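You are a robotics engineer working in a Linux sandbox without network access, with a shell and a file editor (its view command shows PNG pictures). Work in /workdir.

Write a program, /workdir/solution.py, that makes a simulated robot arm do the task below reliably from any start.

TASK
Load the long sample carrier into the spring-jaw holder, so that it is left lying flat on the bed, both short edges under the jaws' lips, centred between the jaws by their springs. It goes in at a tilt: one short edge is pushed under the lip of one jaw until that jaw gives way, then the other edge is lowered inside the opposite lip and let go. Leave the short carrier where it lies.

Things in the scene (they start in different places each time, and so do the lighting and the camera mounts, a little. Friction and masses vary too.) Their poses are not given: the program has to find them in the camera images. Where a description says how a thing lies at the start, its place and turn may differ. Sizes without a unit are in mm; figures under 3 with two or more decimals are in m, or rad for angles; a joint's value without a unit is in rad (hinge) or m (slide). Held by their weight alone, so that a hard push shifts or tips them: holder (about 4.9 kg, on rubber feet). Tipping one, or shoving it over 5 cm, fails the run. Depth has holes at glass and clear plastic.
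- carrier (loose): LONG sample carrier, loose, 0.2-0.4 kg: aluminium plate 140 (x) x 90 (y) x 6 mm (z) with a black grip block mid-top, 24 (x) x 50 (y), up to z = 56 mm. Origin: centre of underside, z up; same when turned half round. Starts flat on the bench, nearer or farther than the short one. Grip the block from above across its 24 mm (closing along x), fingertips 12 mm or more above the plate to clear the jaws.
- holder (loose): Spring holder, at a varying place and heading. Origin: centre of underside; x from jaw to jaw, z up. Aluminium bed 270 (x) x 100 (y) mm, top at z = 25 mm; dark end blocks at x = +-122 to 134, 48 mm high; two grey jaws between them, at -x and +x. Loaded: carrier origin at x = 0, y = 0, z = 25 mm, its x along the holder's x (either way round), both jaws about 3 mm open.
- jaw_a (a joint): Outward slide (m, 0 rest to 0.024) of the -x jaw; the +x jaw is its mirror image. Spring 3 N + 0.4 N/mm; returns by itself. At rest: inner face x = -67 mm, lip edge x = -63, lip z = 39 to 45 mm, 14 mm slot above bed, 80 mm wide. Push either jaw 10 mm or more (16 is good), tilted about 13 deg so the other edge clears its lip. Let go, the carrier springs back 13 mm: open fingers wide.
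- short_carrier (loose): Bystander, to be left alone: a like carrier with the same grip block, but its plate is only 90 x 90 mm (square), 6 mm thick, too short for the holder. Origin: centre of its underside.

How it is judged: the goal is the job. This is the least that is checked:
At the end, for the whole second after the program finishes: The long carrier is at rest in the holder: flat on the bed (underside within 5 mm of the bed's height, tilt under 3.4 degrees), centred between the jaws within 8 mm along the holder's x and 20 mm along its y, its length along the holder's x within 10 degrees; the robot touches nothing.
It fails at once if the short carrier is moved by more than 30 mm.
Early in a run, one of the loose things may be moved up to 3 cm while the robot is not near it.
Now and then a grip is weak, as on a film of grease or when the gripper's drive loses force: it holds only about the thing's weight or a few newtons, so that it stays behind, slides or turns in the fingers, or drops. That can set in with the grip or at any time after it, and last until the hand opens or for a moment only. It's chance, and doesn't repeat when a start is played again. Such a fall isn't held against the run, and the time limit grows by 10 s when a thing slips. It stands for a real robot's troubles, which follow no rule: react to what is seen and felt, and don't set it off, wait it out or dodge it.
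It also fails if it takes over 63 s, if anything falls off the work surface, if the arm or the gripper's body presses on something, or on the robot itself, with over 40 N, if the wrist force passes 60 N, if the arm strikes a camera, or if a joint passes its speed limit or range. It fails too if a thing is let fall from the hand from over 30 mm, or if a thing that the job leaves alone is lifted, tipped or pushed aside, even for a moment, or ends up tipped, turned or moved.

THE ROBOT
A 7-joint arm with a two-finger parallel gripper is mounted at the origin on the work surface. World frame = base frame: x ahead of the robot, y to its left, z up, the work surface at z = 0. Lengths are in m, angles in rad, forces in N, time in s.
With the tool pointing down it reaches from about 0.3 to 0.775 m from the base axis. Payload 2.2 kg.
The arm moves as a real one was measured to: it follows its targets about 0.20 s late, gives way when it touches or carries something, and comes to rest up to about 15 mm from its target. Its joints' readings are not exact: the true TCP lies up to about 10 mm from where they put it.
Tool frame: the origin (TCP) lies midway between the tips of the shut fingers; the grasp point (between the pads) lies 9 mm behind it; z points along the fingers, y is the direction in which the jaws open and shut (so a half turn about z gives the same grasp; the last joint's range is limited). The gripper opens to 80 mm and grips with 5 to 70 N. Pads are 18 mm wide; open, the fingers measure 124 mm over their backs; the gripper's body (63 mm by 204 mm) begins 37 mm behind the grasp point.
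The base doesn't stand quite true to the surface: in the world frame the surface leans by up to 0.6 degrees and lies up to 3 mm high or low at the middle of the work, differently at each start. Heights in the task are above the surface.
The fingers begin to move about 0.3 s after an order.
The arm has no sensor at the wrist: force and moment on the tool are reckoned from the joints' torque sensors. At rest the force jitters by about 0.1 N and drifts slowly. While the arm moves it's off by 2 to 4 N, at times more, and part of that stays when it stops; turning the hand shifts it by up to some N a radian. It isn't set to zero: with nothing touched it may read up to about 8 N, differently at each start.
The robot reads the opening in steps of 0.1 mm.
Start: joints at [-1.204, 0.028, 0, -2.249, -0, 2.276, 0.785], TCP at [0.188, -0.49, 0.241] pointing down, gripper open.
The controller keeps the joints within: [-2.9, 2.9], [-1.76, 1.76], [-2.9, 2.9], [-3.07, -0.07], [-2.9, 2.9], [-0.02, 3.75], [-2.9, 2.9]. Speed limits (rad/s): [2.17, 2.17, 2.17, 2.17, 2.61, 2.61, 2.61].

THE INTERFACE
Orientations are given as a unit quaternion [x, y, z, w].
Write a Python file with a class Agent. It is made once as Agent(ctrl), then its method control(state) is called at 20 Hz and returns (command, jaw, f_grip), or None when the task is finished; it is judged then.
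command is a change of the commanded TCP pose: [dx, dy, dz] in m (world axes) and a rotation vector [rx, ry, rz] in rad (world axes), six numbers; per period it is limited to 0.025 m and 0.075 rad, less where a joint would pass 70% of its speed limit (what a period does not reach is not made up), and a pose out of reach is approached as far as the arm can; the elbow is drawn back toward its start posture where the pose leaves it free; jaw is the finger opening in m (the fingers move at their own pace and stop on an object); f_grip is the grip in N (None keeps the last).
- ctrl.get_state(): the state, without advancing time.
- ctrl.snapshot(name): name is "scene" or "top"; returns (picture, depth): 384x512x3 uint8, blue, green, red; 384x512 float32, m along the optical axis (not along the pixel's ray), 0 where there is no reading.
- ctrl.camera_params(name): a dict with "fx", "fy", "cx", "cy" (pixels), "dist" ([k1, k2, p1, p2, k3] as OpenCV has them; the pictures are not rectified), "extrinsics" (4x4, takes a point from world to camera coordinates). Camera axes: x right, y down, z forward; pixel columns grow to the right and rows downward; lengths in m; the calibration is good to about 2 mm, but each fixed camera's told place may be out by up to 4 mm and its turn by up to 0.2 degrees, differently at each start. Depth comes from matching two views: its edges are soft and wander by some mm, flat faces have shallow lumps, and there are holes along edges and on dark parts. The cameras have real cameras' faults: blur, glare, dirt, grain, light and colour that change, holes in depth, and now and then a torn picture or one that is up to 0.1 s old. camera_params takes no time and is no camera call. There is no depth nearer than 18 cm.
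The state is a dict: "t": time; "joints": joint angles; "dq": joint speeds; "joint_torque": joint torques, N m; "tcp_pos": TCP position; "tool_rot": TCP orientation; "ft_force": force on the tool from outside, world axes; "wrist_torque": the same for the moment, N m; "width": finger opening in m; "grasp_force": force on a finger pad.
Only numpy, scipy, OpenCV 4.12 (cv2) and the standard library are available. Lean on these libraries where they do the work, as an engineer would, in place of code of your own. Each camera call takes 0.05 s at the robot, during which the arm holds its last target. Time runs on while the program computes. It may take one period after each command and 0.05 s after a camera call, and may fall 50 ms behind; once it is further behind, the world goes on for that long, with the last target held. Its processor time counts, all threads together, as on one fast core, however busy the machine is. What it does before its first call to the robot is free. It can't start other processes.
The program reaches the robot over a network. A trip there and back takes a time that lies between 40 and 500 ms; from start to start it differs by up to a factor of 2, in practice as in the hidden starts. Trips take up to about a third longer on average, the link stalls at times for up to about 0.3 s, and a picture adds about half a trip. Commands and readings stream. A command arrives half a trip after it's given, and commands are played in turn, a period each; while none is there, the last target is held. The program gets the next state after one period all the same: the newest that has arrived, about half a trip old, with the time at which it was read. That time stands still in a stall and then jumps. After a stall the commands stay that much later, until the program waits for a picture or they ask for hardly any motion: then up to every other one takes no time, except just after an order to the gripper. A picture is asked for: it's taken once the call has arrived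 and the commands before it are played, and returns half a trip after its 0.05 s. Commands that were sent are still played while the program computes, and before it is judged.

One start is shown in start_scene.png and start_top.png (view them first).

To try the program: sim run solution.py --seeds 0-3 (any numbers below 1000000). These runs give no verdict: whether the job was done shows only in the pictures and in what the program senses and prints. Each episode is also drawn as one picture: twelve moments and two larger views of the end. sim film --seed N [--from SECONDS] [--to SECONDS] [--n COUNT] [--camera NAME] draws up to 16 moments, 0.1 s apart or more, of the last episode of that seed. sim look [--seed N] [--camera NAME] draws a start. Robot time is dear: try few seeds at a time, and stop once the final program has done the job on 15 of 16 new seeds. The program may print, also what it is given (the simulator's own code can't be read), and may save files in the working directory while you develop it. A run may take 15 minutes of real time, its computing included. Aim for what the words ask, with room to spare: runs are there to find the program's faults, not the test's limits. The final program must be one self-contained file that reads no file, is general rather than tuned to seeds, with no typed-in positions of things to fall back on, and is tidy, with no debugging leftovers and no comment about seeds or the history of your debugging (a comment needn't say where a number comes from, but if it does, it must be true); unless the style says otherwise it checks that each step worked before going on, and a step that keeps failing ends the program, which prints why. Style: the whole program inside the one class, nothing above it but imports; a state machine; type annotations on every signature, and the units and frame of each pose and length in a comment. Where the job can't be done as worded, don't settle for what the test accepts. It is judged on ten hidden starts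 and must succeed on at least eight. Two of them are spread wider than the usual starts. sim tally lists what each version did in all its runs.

View /workdir/start_scene.png

View /workdir/start_top.png

```bash
cd /workdir; ls -la; sim --help; sim run --help; sim film --help; sim look --help; nproc; python3 -V
```

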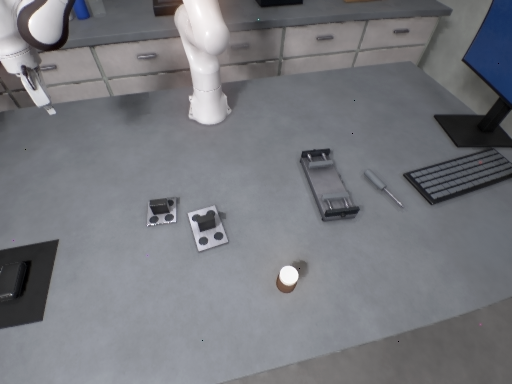

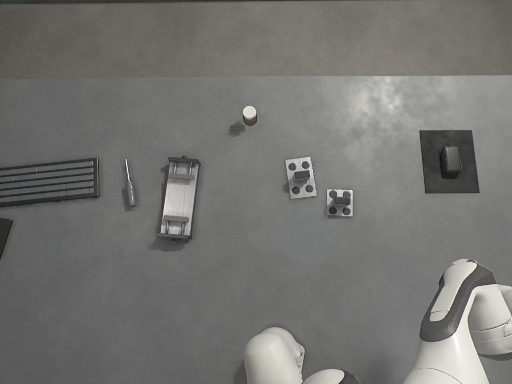

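```text
total 404
drwxr-xr-x  3 agent agent   4096 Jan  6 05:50 .
drwxr-xr-x 23 root  root    4096 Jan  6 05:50 ..
drwxr-xr-x  2 agent agent   4096 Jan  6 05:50 pics
-rw-r--r--  1 agent agent 198637 Jan  1  1970 start_scene.png
-rw-r--r--  1 agent agent 199129 Jan  1  1970 start_top.png
usage: sim [-h] {run,look,film,tally} ...

positional arguments:
  {run,look,film,tally}

options:
  -h, --help            show this help message and exit
usage: sim run [-h] [--seeds SEEDS] [--film] program

positional arguments:
  program

options:
  -h, --help     show this help message and exit
  --seeds SEEDS
  --film
usage: sim film [-h] [--seed SEED] [--from START] [--to STOP] [--n N]
                [--camera CAMERA]

options:
  -h, --help       show this help message and exit
  --seed SEED
  --from START
  --to STOP
  --n N
  --camera CAMERA
usage: sim look [-h] [--seed SEED] [--camera CAMERA]

options:
  -h, --help       show this help message and exit
  --seed SEED
  --camera CAMERA
4
Python 3.13.15
```

```bash
cd /workdir; mkdir -p data; cat > cap.py <<'E'
import numpy as np, pickle, time, os
class Agent:
    def __init__(self, ctrl):
        self.c=ctrl
    def control(self, s):
        d={'s':s}
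        for n in ('top','scene'):
            d[n]=[]
            for i in range(3):
                d[n].append(self.c.snapshot(n)); print(n,self.c.get_state()['t'])
            d[n+'_p']=self.c.camera_params(n)
        k=len(os.listdir('/workdir/data'))
        fn='/workdir/data/c_%d.pkl'%(time.time()*1000)
        pickle.dump(d,open(fn,'wb'))
        print(fn,s,d['top_p'],d['scene_p'])
        return None
E
time sim run cap.py --seeds 0-7; ls data pics; sim tally
```

```text
seed 0: ran (2.1 s)
  peaks (forces smoothed over 0.04 s; joint_speed as a share of its limit): {'wrist_N': 0.05, 'joint_speed': 0.0}
  printed:
    top 0.1083
    top 0.2417
    top 0.3667
    scene 0.5083
    scene 0.6417
    scene 0.7667
    /workdir/data/c_1799214656727.pkl {'t': 0.0, 'joints': array([-1.20396841e+00,  2.80187753e-02,  1.32639453e-04, -2.24829717e+00,
           -3.55970941e-08,  2.27641107e+00,  7.85404447e-01]), 'dq': array([-1.17678243e-03, -3.17559167e-04, -1.06216485e-03,  7.01727375e-06,
            5.69105714e-04,  2.18276904e-03,  1.96457822e-04]), 'joint_torque': array([ -1.09837461, -30.33401885,  -1.03624142,  22.19921251,
             0.31938066,   2.6971289 ,   0.0590448 ]), 'tcp_pos': array([ 0.18841941, -0.49020162,  0.24118133]), 'tool_rot': array([ 8.24249064e-01, -5.66227409e-01,  4.02446302e-05,  2.54084050e-05]), 'ft_force': array([ 1.39429637,  1.37609307, -2.22178894]), 'wrist_torque': array([ 0.21173724, -0.12897192,  0.05092824]), 'grasp_force': 0.0, 'width': 0.08049999999999999} {'fx': 345.12, 'fy': 344.74666666666667, 'cx': 263.21733333333333, 'cy': 191.98, 'dist': array([-5.457e-02,  6.415e-02,  2.800e-04, -1.000e-05, -2.073e-02]), 'extrinsics': array([[-0.02443695, -0.99967241, -0.00761025,  0.02123172],
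           [-0.9785009 ,  0.02547746, -0.20466287,  0.51531307],
           [ 0.20478971,  0.0024453 , -0.97880294,  1.07306306],
           [ 0.        ,  0.        ,  0.        ,  1.        ]])} {'fx': 260.30400000000003, 'fy': 259.232, 'cx': 240.532, 'cy': 197.212, 'dist': array([ 0.023, -0.038,  0.   ,  0.   ,  0.   ]), 'extrinsics': array([[ 0.21389577,  0.97681463,  0.00904306, -0.1312504 ],
           [ 0.79024515, -0.16758537, -0.58943001, -0.37923429],
           [-0.57424838,  0.13322282, -0.80776883,  1.12174805],
           [ 0.        ,  0.        ,  0.        ,  1.        ]])}
seed 1: ran (2.07 s)
  peaks (forces smoothed over 0.04 s; joint_speed as a share of its limit): {'wrist_N': 0.06, 'joint_speed': 0.0}
  printed:
    top 0.1
    top 0.2333
    top 0.3583
    scene 0.4917
    scene 0.6167
    scene 0.75
    /workdir/data/c_1799214657796.pkl {'t': 0.0, 'joints': array([-1.20403690e+00,  2.80189696e-02,  1.06319634e-04, -2.24830185e+00,
            7.44619420e-07,  2.27641745e+00,  7.85398925e-01]), 'dq': array([-1.07832611e-03,  3.67419598e-05,  1.17243043e-03,  6.25781868e-04,
            3.57250800e-04,  6.13034883e-04,  5.31757693e-04]), 'joint_torque': array([ 7.34025519e-01, -2.94149263e+01,  7.96250406e-01,  2.04971242e+01,
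            5.02448454e-01,  2.08960224e+00, -2.74488429e-02]), 'tcp_pos': array([ 0.18837277, -0.49021899,  0.24117976]), 'tool_rot': array([ 8.24223642e-01, -5.66264413e-01,  4.08260843e-05,  2.58977633e-05]), 'ft_force': array([-0.15526895, -2.24142172, -0.59799857]), 'wrist_torque': array([-0.00566768, -0.00663752, -0.02292143]), 'grasp_force': 0.0, 'width': 0.08049999999999999} {'fx': 345.12, 'fy': 344.74666666666667, 'cx': 263.21733333333333, 'cy': 191.98, 'dist': array([-5.457e-02,  6.415e-02,  2.800e-04, -1.000e-05, -2.073e-02]), 'extrinsics': array([[-0.04089077, -0.9991448 , -0.00613249,  0.04065201],
           [-0.97820906,  0.04128284, -0.20347669,  0.51143783],
           [ 0.20355584, -0.00232147, -0.97906059,  1.09709765],
           [ 0.        ,  0.        ,  0.        ,  1.        ]])} {'fx': 260.30400000000003, 'fy': 259.232, 'cx': 240.532, 'cy': 197.212, 'dist': array([ 0.023, -0.038,  0.   ,  0.   ,  0.   ]), 'extrinsics': array([[ 0.27214211,  0.96225558,  0.00169358, -0.16672026],
           [ 0.75278624, -0.21180371, -0.62325922, -0.3588337 ],
           [-0.59937596,  0.17088999, -0.78201347,  1.10778203],
           [ 0.        ,  0.        ,  0.        ,  1.        ]])}
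seed 2: ran (2.06 s)
  peaks (forces smoothed over 0.04 s; joint_speed as a share of its limit): {'wrist_N': 0.05, 'joint_speed': 0.0}
  printed:
    top 0.1
    top 0.225
    top 0.3583
    scene 0.4833
    scene 0.6083
    scene 0.7333
    /workdir/data/c_1799214656787.pkl {'t': 0.0, 'joints': array([-1.20394423e+00,  2.80222683e-02,  1.36659189e-04, -2.24829695e+00,
           -2.30322430e-06,  2.27642098e+00,  7.85400817e-01]), 'dq': array([ 0.00076317,  0.00019948,  0.0007312 , -0.00110363,  0.0005386 ,
            0.00057039,  0.00020681]), 'joint_torque': array([-1.00718505e-01, -3.01304692e+01, -5.69529080e-02,  2.17632328e+01,
            3.56915104e-01,  2.43528933e+00, -1.54846458e-02]), 'tcp_pos': array([ 0.18843371, -0.49019821,  0.24118047]), 'tool_rot': array([ 8.24258490e-01, -5.66213687e-01,  4.25277547e-05,  2.79545729e-05]), 'ft_force': array([-0.11590388, -0.08986415, -2.15405795]), 'wrist_torque': array([ 0.05037807, -0.15619926, -0.00036889]), 'grasp_force': 0.0, 'width': 0.08049999999999999} {'fx': 345.12, 'fy': 344.74666666666667, 'cx': 263.21733333333333, 'cy': 191.98, 'dist': array([-5.457e-02,  6.415e-02,  2.800e-04, -1.000e-05, -2.073e-02]), 'extrinsics': array([[-0.10889106, -0.99404556, -0.0040198 ,  0.0652945 ],
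           [-0.97199374,  0.10732088, -0.20907032,  0.51206091],
           [ 0.20825683, -0.01885867, -0.97789235,  1.09726619],
           [ 0.        ,  0.        ,  0.        ,  1.        ]])} {'fx': 260.30400000000003, 'fy': 259.232, 'cx': 240.532, 'cy': 197.212, 'dist': array([ 0.023, -0.038,  0.   ,  0.   ,  0.   ]), 'extrinsics': array([[ 0.19514797,  0.98074143, -0.00796956, -0.10971533],
           [ 0.78691173, -0.16141943, -0.59557845, -0.39395534],
           [-0.5853949 ,  0.10995459, -0.80325762,  1.12497752],
           [ 0.        ,  0.        ,  0.        ,  1.        ]])}
seed 3: ran (2.19 s)
  peaks (forces smoothed over 0.04 s; joint_speed as a share of its limit): {'wrist_N': 0.06, 'joint_speed': 0.0}
  printed:
    top 0.1167
    top 0.2583
    top 0.425
    scene 0.5583
    scene 0.7
    scene 0.8583
    /workdir/data/c_1799214656855.pkl {'t': 0.0, 'joints': array([-1.20389636e+00,  2.80167446e-02,  1.50234737e-04, -2.24829785e+00,
            4.45408693e-06,  2.27641481e+00,  7.85401666e-01]), 'dq': array([ 1.70657886e-04,  8.19318525e-04, -6.34712642e-04, -1.91632433e-04,
           -1.05103447e-05, -4.71822289e-04, -2.26555080e-04]), 'joint_torque': array([ -0.94729475, -28.43233453,  -0.90365918,  20.23894072,
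             0.43362076,   2.14037717,   0.04808506]), 'tcp_pos': array([ 0.18846412, -0.49018522,  0.24118244]), 'tool_rot': array([ 8.24274402e-01, -5.66190523e-01,  4.34559261e-05,  2.52396984e-05]), 'ft_force': array([0.93213455, 0.61251552, 1.29074886]), 'wrist_torque': array([-0.01541201, -0.07534942,  0.03182911]), 'grasp_force': 0.0, 'width': 0.08049999999999999} {'fx': 345.12, 'fy': 344.74666666666667, 'cx': 263.21733333333333, 'cy': 191.98, 'dist': array([-5.457e-02,  6.415e-02,  2.800e-04, -1.000e-05, -2.073e-02]), 'extrinsics': array([[ 0.02307055, -0.99968491, -0.00989056,  0.02446128],
           [-0.98186965, -0.02079532, -0.1884132 ,  0.49785022],
           [ 0.18814816,  0.01405804, -0.98204004,  1.10149173],
           [ 0.        ,  0.        ,  0.        ,  1.        ]])} {'fx': 260.30400000000003, 'fy': 259.232, 'cx': 240.532, 'cy': 197.212, 'dist': array([ 0.023, -0.038,  0.   ,  0.   ,  0.   ]), 'extrinsics': array([[ 2.19408702e-01,  9.75632902e-01,  5.11453121e-04,
            -1.24203883e-01],
           [ 7.88229913e-01, -1.76954935e-01, -5.89389986e-01,
            -3.95572898e-01],
           [-5.74937758e-01,  1.29720435e-01, -8.07848490e-01,
             1.12117854e+00],
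           [ 0.00000000e+00,  0.00000000e+00,  0.00000000e+00,
             1.00000000e+00]])}
seed 4: ran (2.13 s)
  peaks (forces smoothed over 0.04 s; joint_speed as a share of its limit): {'wrist_N': 0.08, 'joint_speed': 0.0}
  printed:
    top 0.1083
    top 0.25
    top 0.3917
    scene 0.525
    scene 0.6667
    scene 0.8
    /workdir/data/c_1799214661875.pkl {'t': 0.0, 'joints': array([-1.20402436e+00,  2.80177146e-02,  1.11217611e-04, -2.24829757e+00,
            1.41581824e-06,  2.27641478e+00,  7.85395493e-01]), 'dq': array([-3.89769283e-04, -7.64213805e-04, -6.73727747e-04, -7.26043410e-05,
            4.00333675e-04, -8.10751771e-05, -7.81826467e-06]), 'joint_torque': array([  1.64767486, -29.47031337,   1.69132283,  21.17313623,
             0.98072755,   2.386448  ,   0.11826729]), 'tcp_pos': array([ 0.18838185, -0.49021686,  0.24118205]), 'tool_rot': array([ 8.24229427e-01, -5.66255993e-01,  4.21927601e-05,  2.64431679e-05]), 'ft_force': array([-3.01876271, -0.81308806, -0.59089072]), 'wrist_torque': array([-0.12735945,  0.41875801,  0.16247574]), 'grasp_force': 0.0, 'width': 0.08049999999999999} {'fx': 345.12, 'fy': 344.74666666666667, 'cx': 263.21733333333333, 'cy': 191.98, 'dist': array([-5.457e-02,  6.415e-02,  2.800e-04, -1.000e-05, -2.073e-02]), 'extrinsics': array([[ 0.0911145 , -0.99583515,  0.00323959, -0.01775426],
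           [-0.97366409, -0.08976771, -0.209571  ,  0.51957698],
           [ 0.20898898,  0.01594069, -0.97778807,  1.09839192],
           [ 0.        ,  0.        ,  0.        ,  1.        ]])} {'fx': 260.30400000000003, 'fy': 259.232, 'cx': 240.532, 'cy': 197.212, 'dist': array([ 0.023, -0.038,  0.   ,  0.   ,  0.   ]), 'extrinsics': array([[ 0.21986159,  0.97546535, -0.01132377, -0.14639361],
           [ 0.75827364, -0.17818831, -0.62711244, -0.34349153],
           [-0.61374422,  0.12929142, -0.77884643,  1.13808958],
           [ 0.        ,  0.        ,  0.        ,  1.        ]])}
seed 5: ran (2.23 s)
  peaks (forces smoothed over 0.04 s; joint_speed as a share of its limit): {'wrist_N': 0.06, 'joint_speed': 0.0}
  printed:
    top 0.1167
    top 0.275
    top 0.425
    scene 0.5917
    scene 0.7417
    scene 0.9
    /workdir/data/c_1799214662238.pkl {'t': 0.0, 'joints': array([-1.20395584e+00,  2.80208032e-02,  1.32049598e-04, -2.24830114e+00,
            1.79351463e-06,  2.27641434e+00,  7.85394654e-01]), 'dq': array([-0.00057263, -0.00111067,  0.00047944, -0.0001669 ,  0.0006567 ,
           -0.00166971, -0.00061419]), 'joint_torque': array([  0.38636286, -28.82408803,   0.44779128,  20.25775319,
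             0.63202727,   1.73768098,  -0.11661283]), 'tcp_pos': array([ 0.18842508, -0.49019829,  0.24117884]), 'tool_rot': array([ 8.24254890e-01, -5.66218927e-01,  3.95127148e-05,  2.40707758e-05]), 'ft_force': array([-0.22744996, -1.42122849, -0.47399527]), 'wrist_torque': array([-0.51363276,  0.12800191, -0.12037536]), 'grasp_force': 0.0, 'width': 0.08049999999999999} {'fx': 345.12, 'fy': 344.74666666666667, 'cx': 263.21733333333333, 'cy': 191.98, 'dist': array([-5.457e-02,  6.415e-02,  2.800e-04, -1.000e-05, -2.073e-02]), 'extrinsics': array([[-0.10778858, -0.99410709, -0.01152062,  0.06673768],
           [-0.97391338,  0.10791239, -0.19961873,  0.50274605],
           [ 0.19968561, -0.01029654, -0.97980592,  1.08669647],
           [ 0.        ,  0.        ,  0.        ,  1.        ]])} {'fx': 260.30400000000003, 'fy': 259.232, 'cx': 240.532, 'cy': 197.212, 'dist': array([ 0.023, -0.038,  0.   ,  0.   ,  0.   ]), 'extrinsics': array([[ 0.22363242,  0.97447681,  0.01958255, -0.13332095],
           [ 0.78572181, -0.16835368, -0.59522959, -0.38735772],
           [-0.57674064,  0.14849908, -0.80331703,  1.11530287],
           [ 0.        ,  0.        ,  0.        ,  1.        ]])}
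seed 6: ran (2.58 s)
  peaks (forces smoothed over 0.04 s; joint_speed as a share of its limit): {'wrist_N': 0.04, 'joint_speed': 0.0}
  printed:
    top 0.1333
    top 0.3083
    top 0.4833
    scene 0.6583
    scene 0.8417
    scene 1.2333
    /workdir/data/c_1799214662289.pkl {'t': 0.0, 'joints': array([-1.20402697e+00,  2.80172982e-02,  1.10885726e-04, -2.24830018e+00,
           -3.38073727e-06,  2.27641988e+00,  7.85399497e-01]), 'dq': array([ 3.30440024e-05, -9.20586304e-04, -4.75335874e-04,  2.33223028e-04,
            4.06157924e-04, -2.13133417e-04,  5.43414683e-05]), 'joint_torque': array([  0.20320682, -29.24842851,   0.23635196,  21.74862881,
             0.14317775,   2.82479343,  -0.38275455]), 'tcp_pos': array([ 0.18837996, -0.49021769,  0.24118158]), 'tool_rot': array([ 8.24228343e-01, -5.66257570e-01,  4.23519468e-05,  2.87731675e-05]), 'ft_force': array([-0.17999766,  2.24501611,  0.14212395]), 'wrist_torque': array([ 0.34772024,  0.05334435, -0.36537485]), 'grasp_force': 0.0, 'width': 0.08049999999999999} {'fx': 345.12, 'fy': 344.74666666666667, 'cx': 263.21733333333333, 'cy': 191.98, 'dist': array([-5.457e-02,  6.415e-02,  2.800e-04, -1.000e-05, -2.073e-02]), 'extrinsics': array([[ 0.00955856, -0.99995345, -0.00131541,  0.00333965],
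           [-0.98340869, -0.00916208, -0.18117232,  0.52272901],
           [ 0.18115183,  0.00302533, -0.98345049,  1.09476259],
           [ 0.        ,  0.        ,  0.        ,  1.        ]])} {'fx': 260.30400000000003, 'fy': 259.232, 'cx': 240.532, 'cy': 197.212, 'dist': array([ 0.023, -0.038,  0.   ,  0.   ,  0.   ]), 'extrinsics': array([[ 0.2520124 ,  0.96771837,  0.00330398, -0.16029695],
           [ 0.77196078, -0.19897213, -0.60372729, -0.36633859],
           [-0.58358059,  0.15469731, -0.79718407,  1.12219456],
           [ 0.        ,  0.        ,  0.        ,  1.        ]])}
seed 7: ran (2.33 s)
  peaks (forces smoothed over 0.04 s; joint_speed as a share of its limit): {'wrist_N': 0.07, 'joint_speed': 0.0}
  printed:
    top 0.125
    top 0.3
    top 0.475
    scene 0.6417
    scene 0.8167
    scene 0.9833
    /workdir/data/c_1799214663402.pkl {'t': 0.0, 'joints': array([-1.20392342e+00,  2.80224930e-02,  1.43008502e-04, -2.24830231e+00,
            1.20009390e-06,  2.27641440e+00,  7.85399256e-01]), 'dq': array([ 8.78650799e-05,  2.46599387e-04,  1.24785897e-03,  1.39509557e-04,
            8.10982980e-04,  6.53554471e-04, -3.79318213e-04]), 'joint_torque': array([ -0.14181623, -28.86686364,  -0.14341465,  20.21974264,
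             0.42540809,   1.88514748,  -0.06951193]), 'tcp_pos': array([ 0.18844609, -0.49018955,  0.24117745]), 'tool_rot': array([ 8.24265978e-01, -5.66202787e-01,  3.83214952e-05,  2.33387946e-05]), 'ft_force': array([ 0.55341554, -1.49913566,  0.01092511]), 'wrist_torque': array([-0.18163458, -0.05813123, -0.05700584]), 'grasp_force': 0.0, 'width': 0.08049999999999999} {'fx': 345.12, 'fy': 344.74666666666667, 'cx': 263.21733333333333, 'cy': 191.98, 'dist': array([-5.457e-02,  6.415e-02,  2.800e-04, -1.000e-05, -2.073e-02]), 'extrinsics': array([[ 0.10779592, -0.99417244, -0.00109478, -0.0229162 ],
           [-0.9693285 , -0.10485738, -0.22227728,  0.51303859],
           [ 0.22086715,  0.02502178, -0.97498288,  1.07179679],
           [ 0.        ,  0.        ,  0.        ,  1.        ]])} {'fx': 260.30400000000003, 'fy': 259.232, 'cx': 240.532, 'cy': 197.212, 'dist': array([ 0.023, -0.038,  0.   ,  0.   ,  0.   ]), 'extrinsics': array([[ 0.25591356,  0.96666453, -0.00824216, -0.14086323],
           [ 0.77413371, -0.21003483, -0.59716194, -0.37937717],
           [-0.5789864 ,  0.14644131, -0.80207836,  1.09137644],
           [ 0.        ,  0.        ,  0.        ,  1.        ]])}
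8 run
data:
c_1799214656727.pkl
c_1799214656787.pkl
c_1799214656855.pkl
c_1799214657796.pkl
c_1799214661875.pkl
c_1799214662238.pkl
c_1799214662289.pkl
c_1799214663402.pkl

pics:
version 1, cap.py: 8 runs, on seeds 0-7; peak wrist force 0 N, highest fall 0 mm, largest shift of a thing to be left alone 0 mm
The program as it stands hasn't run.

real	0m12.630s
user	0m0.040s
sys	0m0.000s
```

```bash
cd /workdir; cat > viz.py <<'E'
import numpy as np, cv2, pickle, glob
def cloud(dep,p):
    K=np.array([[p['fx'],0,p['cx']],[0,p['fy'],p['cy']],[0,0,1]])
    u,v=np.meshgrid(np.arange(512.),np.arange(384.))
    n=cv2.undistortPoints(np.stack([u,v],-1).reshape(-1,1,2),K,np.array(p['dist'])).reshape(384,512,2)
    P=np.dstack([n*dep[...,None],dep]); T=np.linalg.inv(p['extrinsics'])
    return P@T[:3,:3].T+T[:3,3]
if __name__=='__main__':
    fs=sorted(glob.glob('data/c_*.pkl'))
    for cam,(x0,x1,y0,y1) in dict(top=(130,390,100,270),scene=(120,380,120,290)).items():
      for part in (0,1):
        rows=[]
        for f in fs[part*4:part*4+4]:
            d=pickle.load(open(f,'rb')); im,dep=d[cam][0]
            W=cloud(dep,d[cam+'_p'])
            h=cv2.applyColorMap(np.clip((W[...,2]+.01)/.075*255,0,255).astype(np.uint8),cv2.COLORMAP_TURBO); h[dep==0]=0
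            rows.append(np.hstack([cv2.resize(a[y0:y1,x0:x1],None,fx=3,fy=3,interpolation=cv2.INTER_CUBIC if a is im else cv2.INTER_NEAREST) for a in (im,h)]))
        cv2.imwrite(f'v_{cam}{part}.png',np.vstack(rows))
E
python3 viz.py
```

View /workdir/v_top0.png

View /workdir/v_top1.png

View /workdir/v_scene0.png

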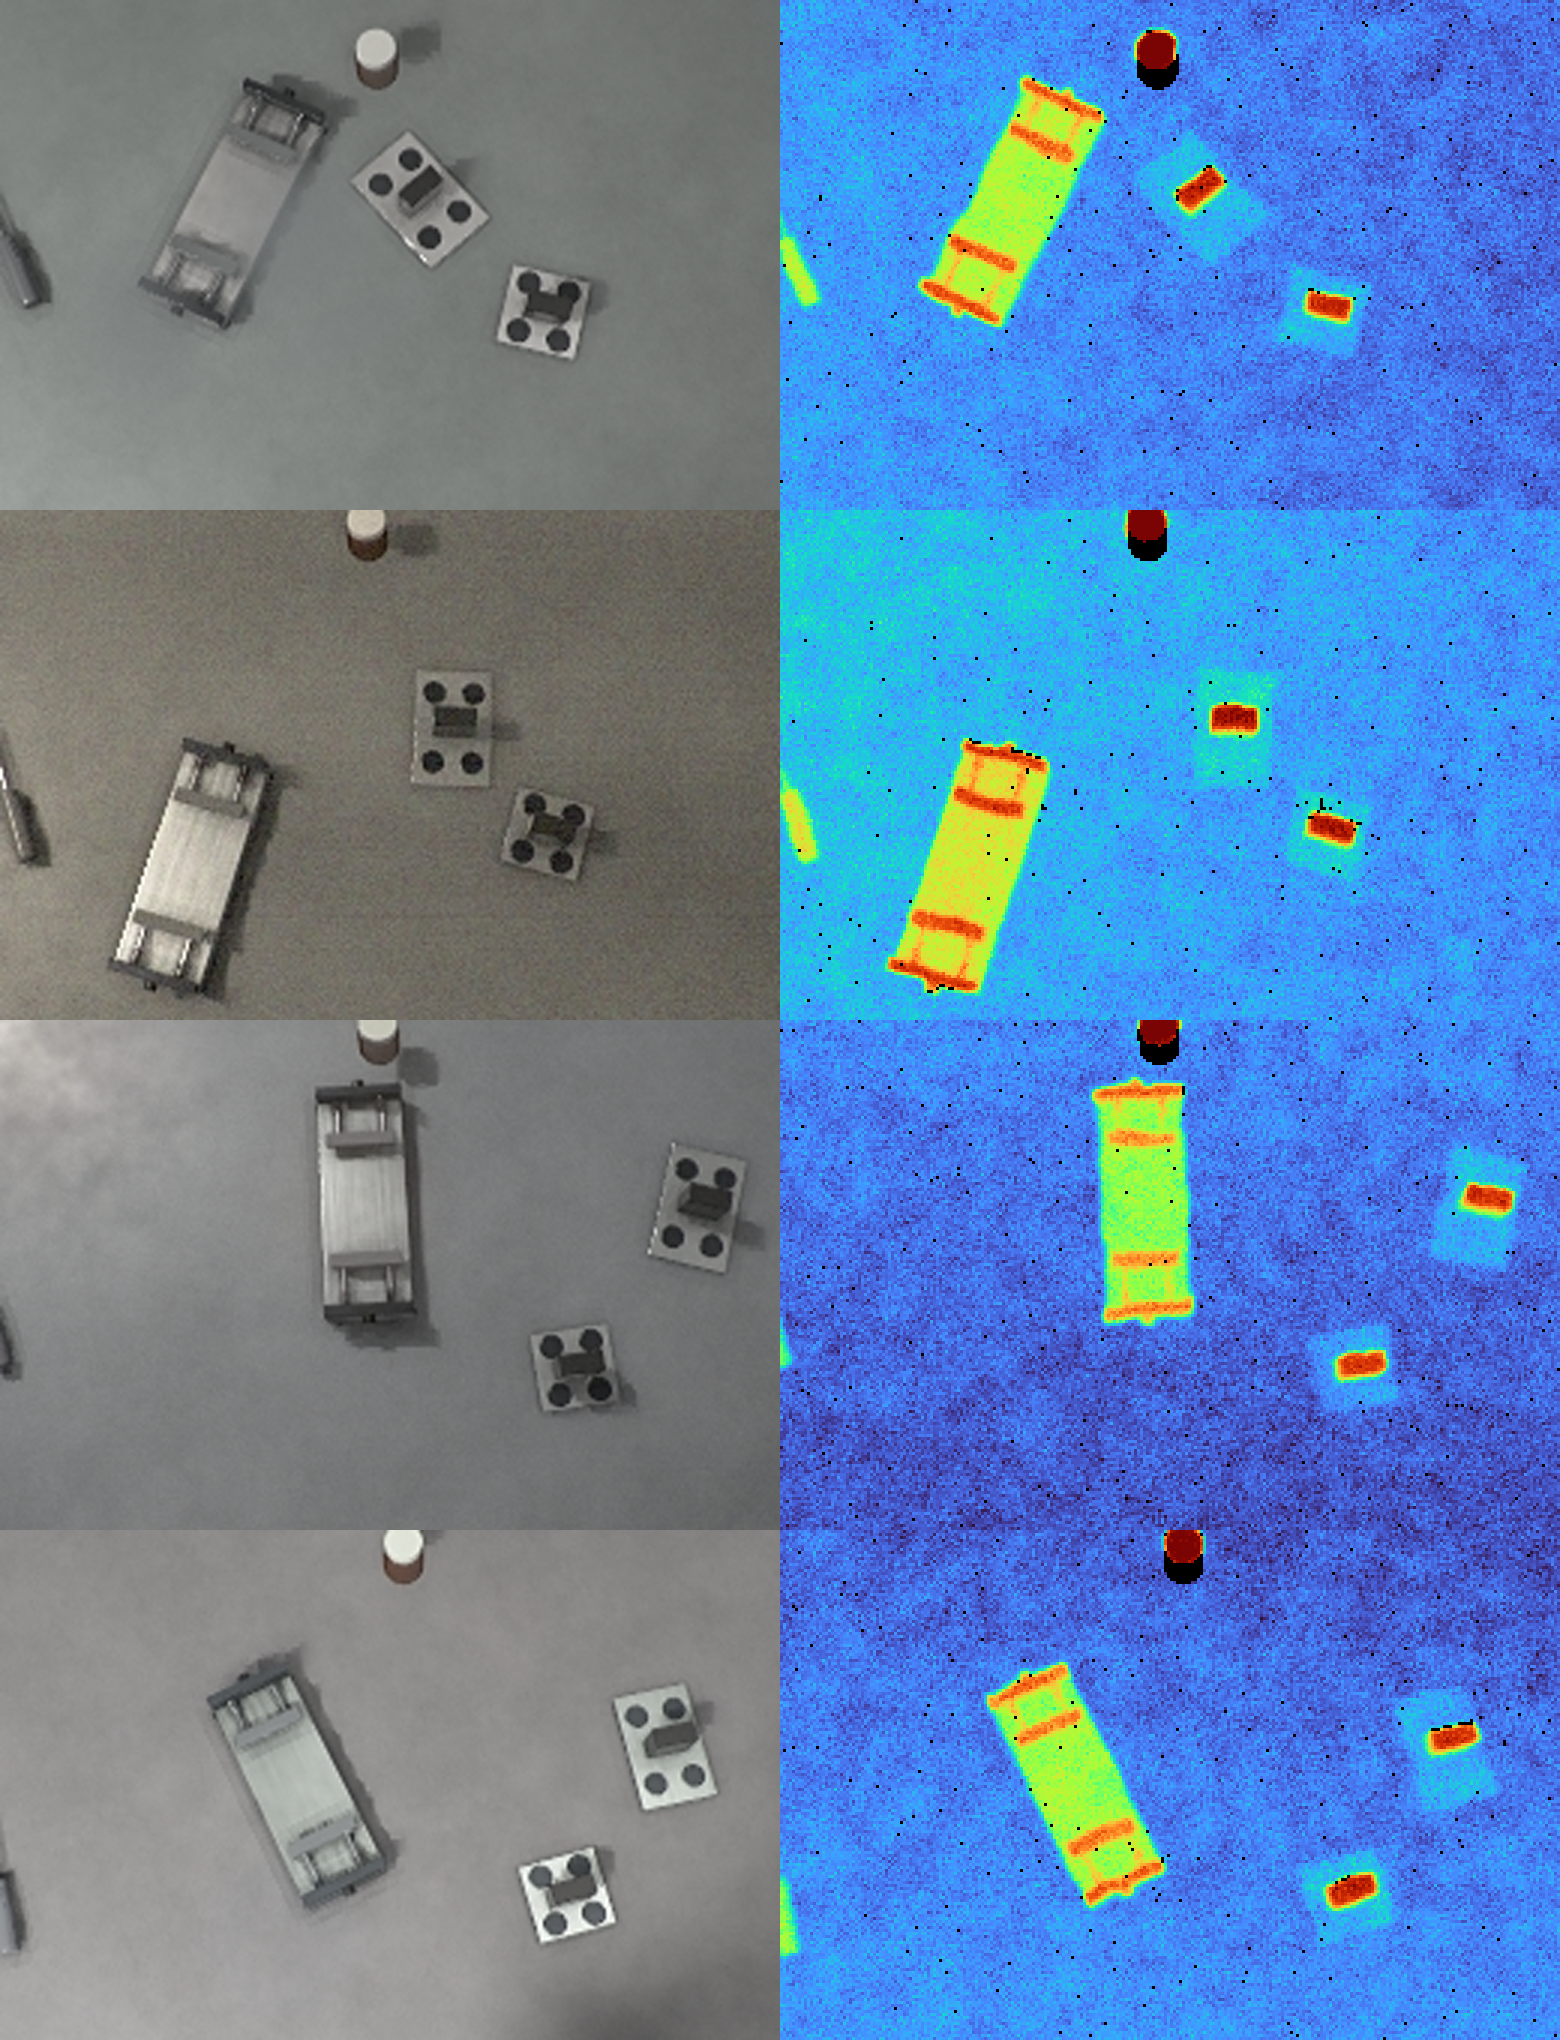

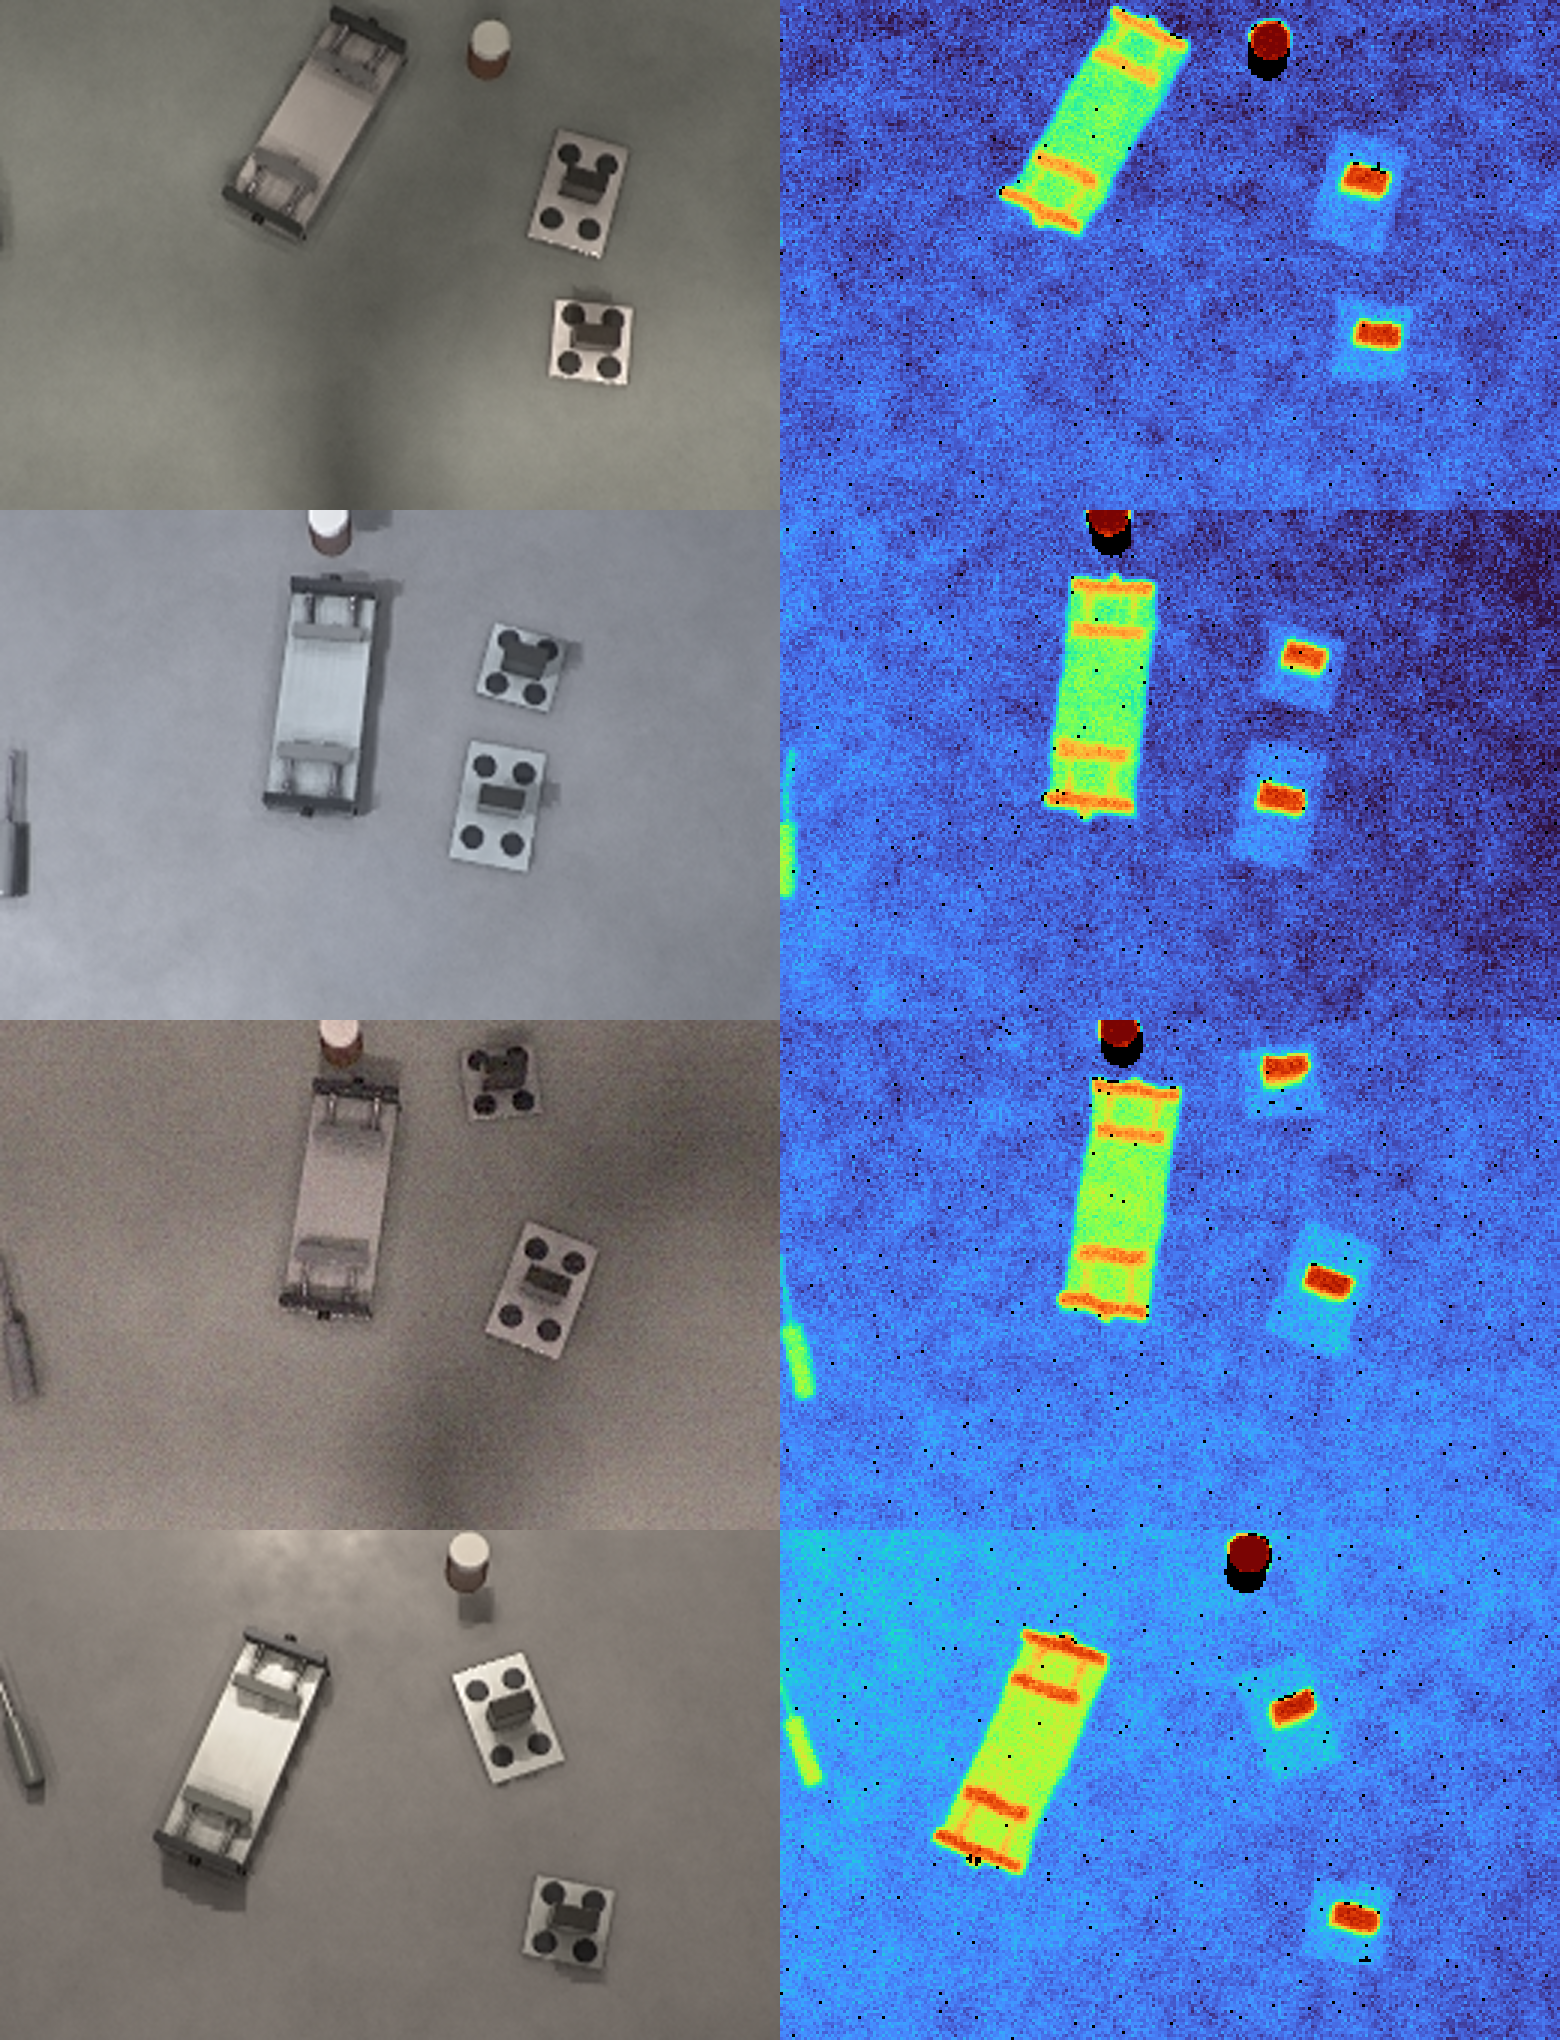

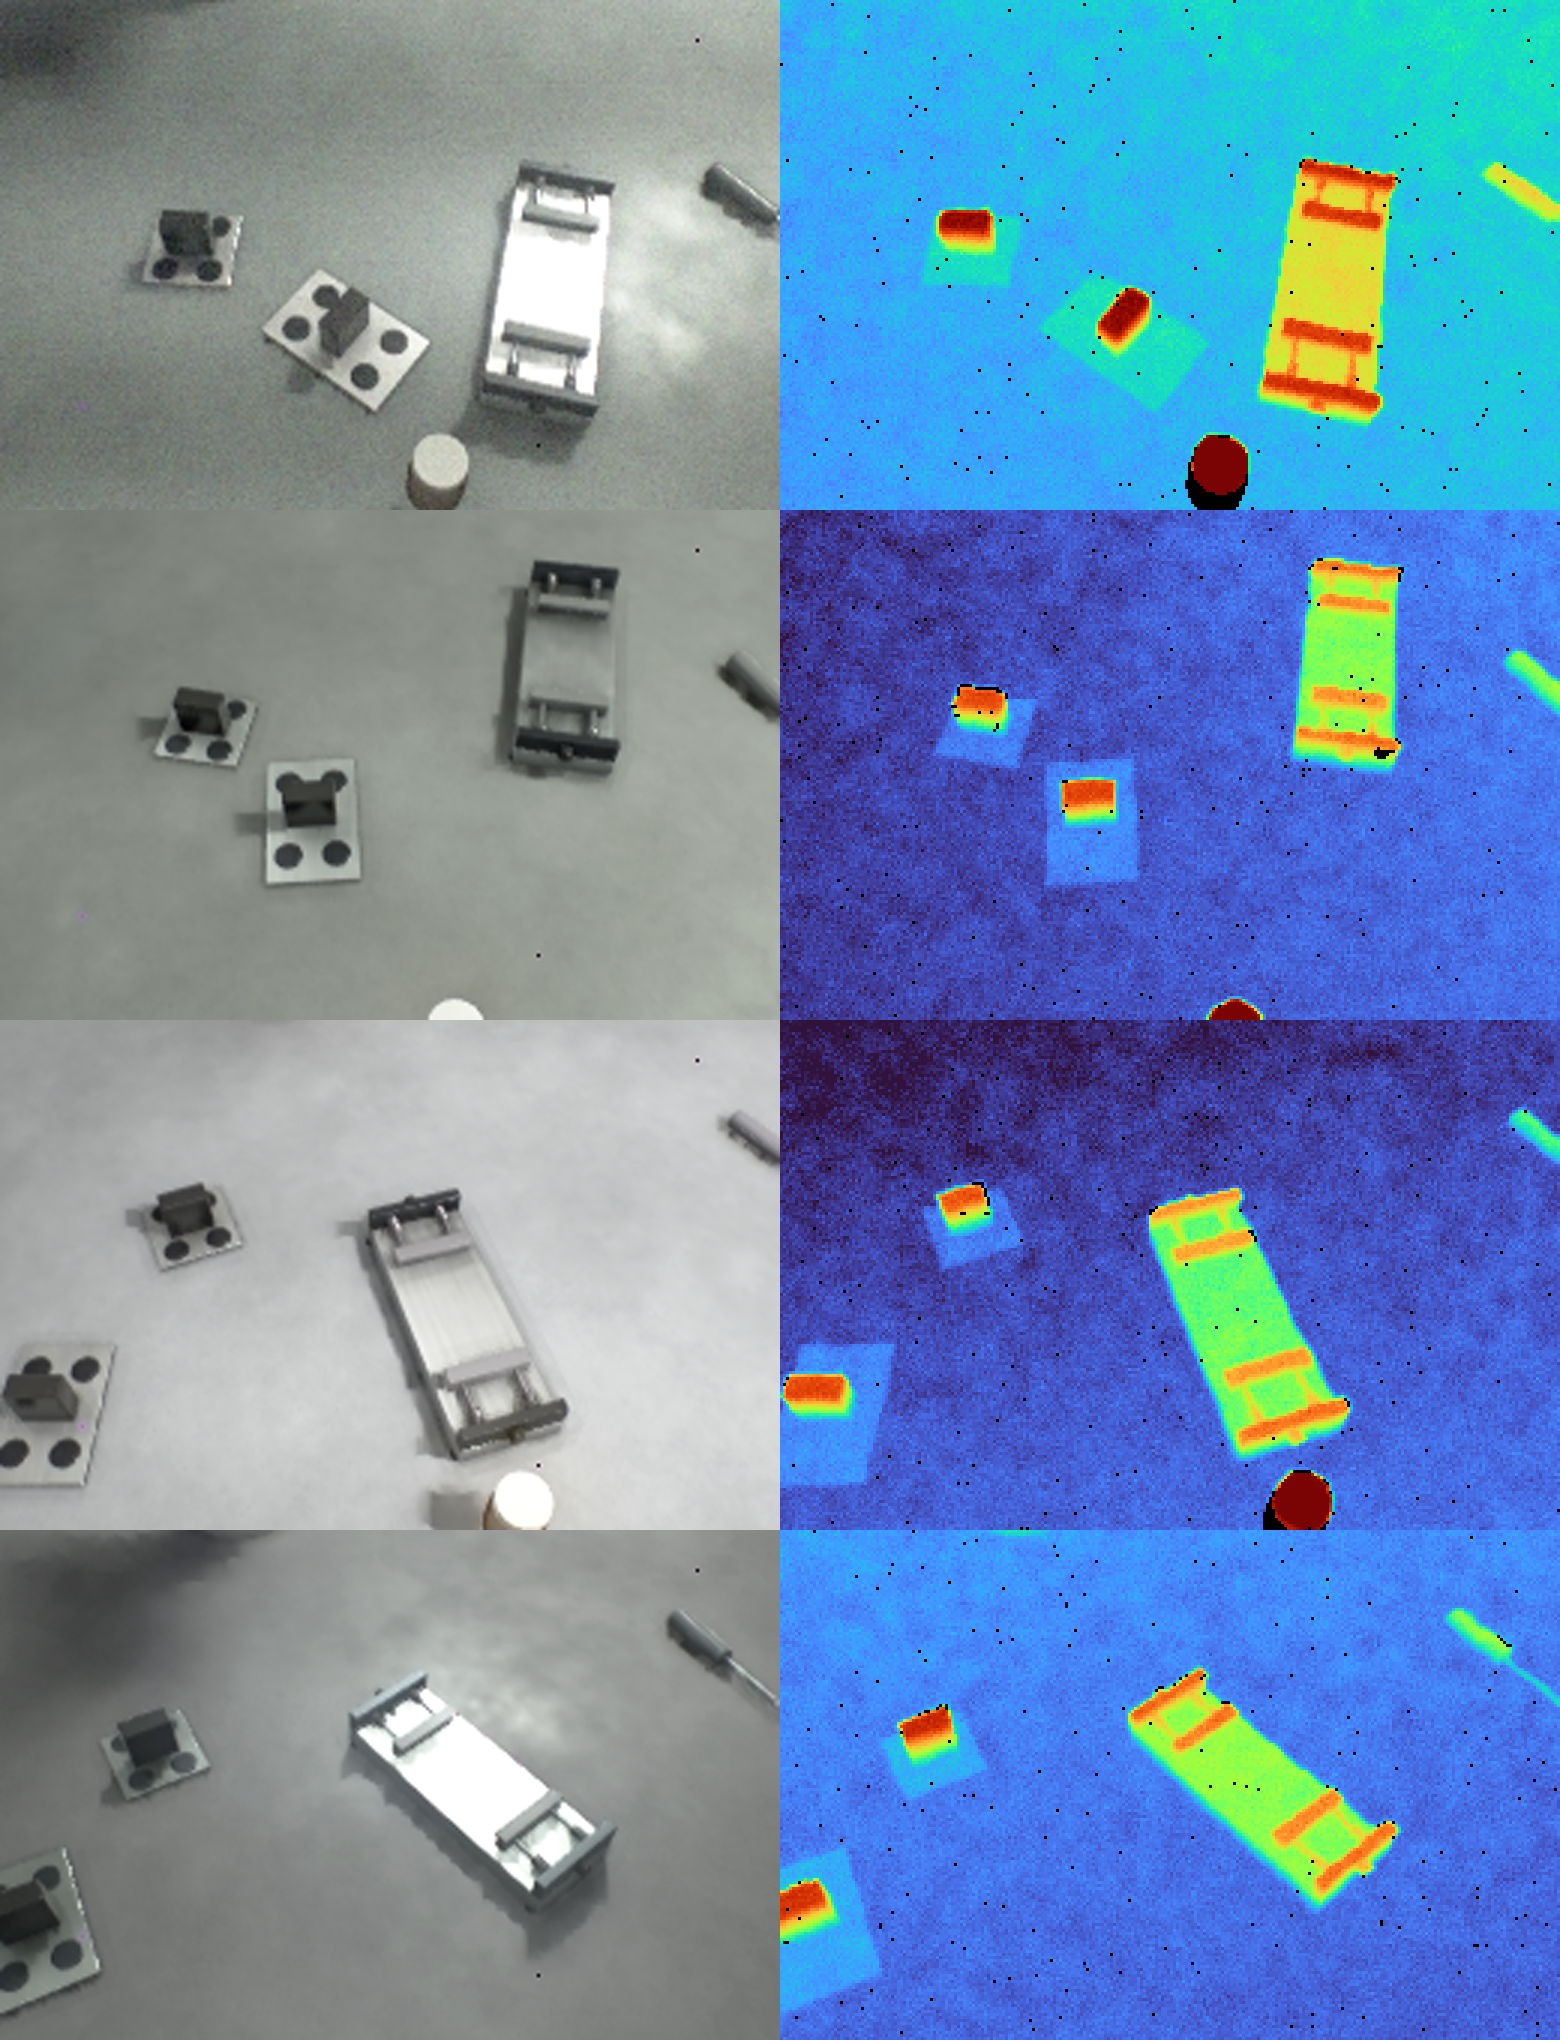

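```bash
cd /workdir; cat > an1.py <<'E'
from viz import *
from scipy import ndimage as ni, stats
A={'top':[],'scene':[]}
for f in sorted(glob.glob('data/c_*.pkl')):
    d=pickle.load(open(f,'rb'))
    for cam in ('top','scene'):
        D=np.array([x[1] for x in d[cam]]); dep=np.median(D,0); W=cloud(dep,d[cam+'_p'])
        m=(dep>0)&(W[...,0]>.25)&(W[...,0]<.8)&(abs(W[...,1])<.42)
        k=m&(abs(W[...,2])<.02)
        B=np.dstack([np.ones_like(dep),W[...,0]-.5,W[...,1]])
        for i in range(4):
            c=np.linalg.lstsq(B[k],W[...,2][k],rcond=None)[0]; h=W[...,2]-B@c; k=m&(abs(h)<.004)
        hs=cv2.blur(np.where(k,h,0),(15,15))
        n,l,st,_=cv2.connectedComponentsWithStats((m&(h>.015)&(h<.06)).astype(np.uint8))
        i=1+np.argmax(st[1:,4]); r=cv2.minAreaRect((W[(l==i)][:,:2]*1000).astype(np.float32))
        print(cam,np.round(c*1000,1),'res',h[k].std().round(4),'low',hs[k].std().round(4),'temporal',(D[0]-D[1])[k&(D.min(0)>0)].std().round(4),np.round(r[0]),np.round(r[1]),round(r[2],1))
        a=np.radians(r[2]+(90 if r[1][0]<r[1][1] else 0)); 
        if np.cos(a)<0:a+=np.pi
        q=(W[m][:,:2]*1000-r[0])@np.array([[np.cos(a),-np.sin(a)],[np.sin(a),np.cos(a)]])
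        A[cam].append(np.c_[q,h[m]*1000])
import matplotlib; matplotlib.use('Agg'); import matplotlib.pyplot as plt
fig,ax=plt.subplots(4,1,figsize=(16,14))
for j,cam in enumerate(A):
    P=np.vstack(A[cam]); k=(abs(P[:,0])<160)&(abs(P[:,1])<35); ax[2*j].plot(P[k,0],P[k,2],'.',ms=1.5); ax[2*j].grid(); ax[2*j].set_xticks(range(-160,161,10))
    k=(abs(P[:,0])<160)&(abs(P[:,1])<70); ax[2*j+1].scatter(P[k,0],P[k,1],c=P[k,2],s=3,cmap='turbo',vmin=0,vmax=52)
plt.tight_layout();plt.savefig('o.png',dpi=90)
E
python3 an1.py
```

```text
top [2.4 0.6 7. ] res 0.0016 low 0.0004 temporal 0.0033 [617. 196.] [112. 296.] 65.4
scene [ 8.5 -3.6  8.2] res 0.001 low 0.0003 temporal 0.002 [600. 199.] [108. 306.] 63.7
top [6.3 4.  7.1] res 0.0016 low 0.0004 temporal 0.0034 [460. 252.] [107. 293.] 68.3
scene [-2.8  0.3  9.5] res 0.001 low 0.0003 temporal 0.002 [437. 261.] [111. 323.] 66.6
top [-0.7  9.8  0.5] res 0.0016 low 0.0004 temporal 0.0034 [616.  82.] [291. 107.] 4.2
scene [-4.  10.8  1.8] res 0.001 low 0.0003 temporal 0.0021 [602.  91.] [304. 117.] 4.5
top [  1.9 -10.1   2.2] res 0.0017 low 0.0004 temporal 0.0034 [554. 140.] [296. 102.] 24.4
scene [ 1.2 -8.7  0.1] res 0.001 low 0.0002 temporal 0.002 [547. 133.] [299. 124.] 25.5
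top [-1.8 -6.3 -0. ] res 0.0017 low 0.0004 temporal 0.0034 [697. 151.] [108. 270.] 65.3
scene [ 6.  -9.3 -2.4] res 0.001 low 0.0003 temporal 0.0021 [686. 153.] [104. 287.] 67.5
top [-2.9 -1.6  9. ] res 0.0016 low 0.0004 temporal 0.0033 [633.  92.] [107. 293.] 78.7
scene [-1.5 -2.2  6.2] res 0.001 low 0.0003 temporal 0.002 [621.  94.] [112. 306.] 78.3
top [ 1.2 -7.1  0.8] res 0.0016 low 0.0004 temporal 0.0033 [645.  79.] [105. 293.] 82.1
scene [ 2.7 -5.6  3.3] res 0.001 low 0.0003 temporal 0.002 [633.  82.] [109. 310.] 82.2
top [2.3 7.7 7.7] res 0.0016 low 0.0004 temporal 0.0033 [570. 219.] [111. 291.] 76.7
scene [3.3 2.5 8.2] res 0.0009 low 0.0002 temporal 0.0019 [554. 230.] [115. 312.] 74.5
Traceback (most recent call last):
  File "/workdir/an1.py", line 21, in <module>
    import matplotlib; matplotlib.use('Agg'); import matplotlib.pyplot as plt
    ^^^^^^^^^^^^^^^^^
ModuleNotFoundError: No module named 'matplotlib'
```

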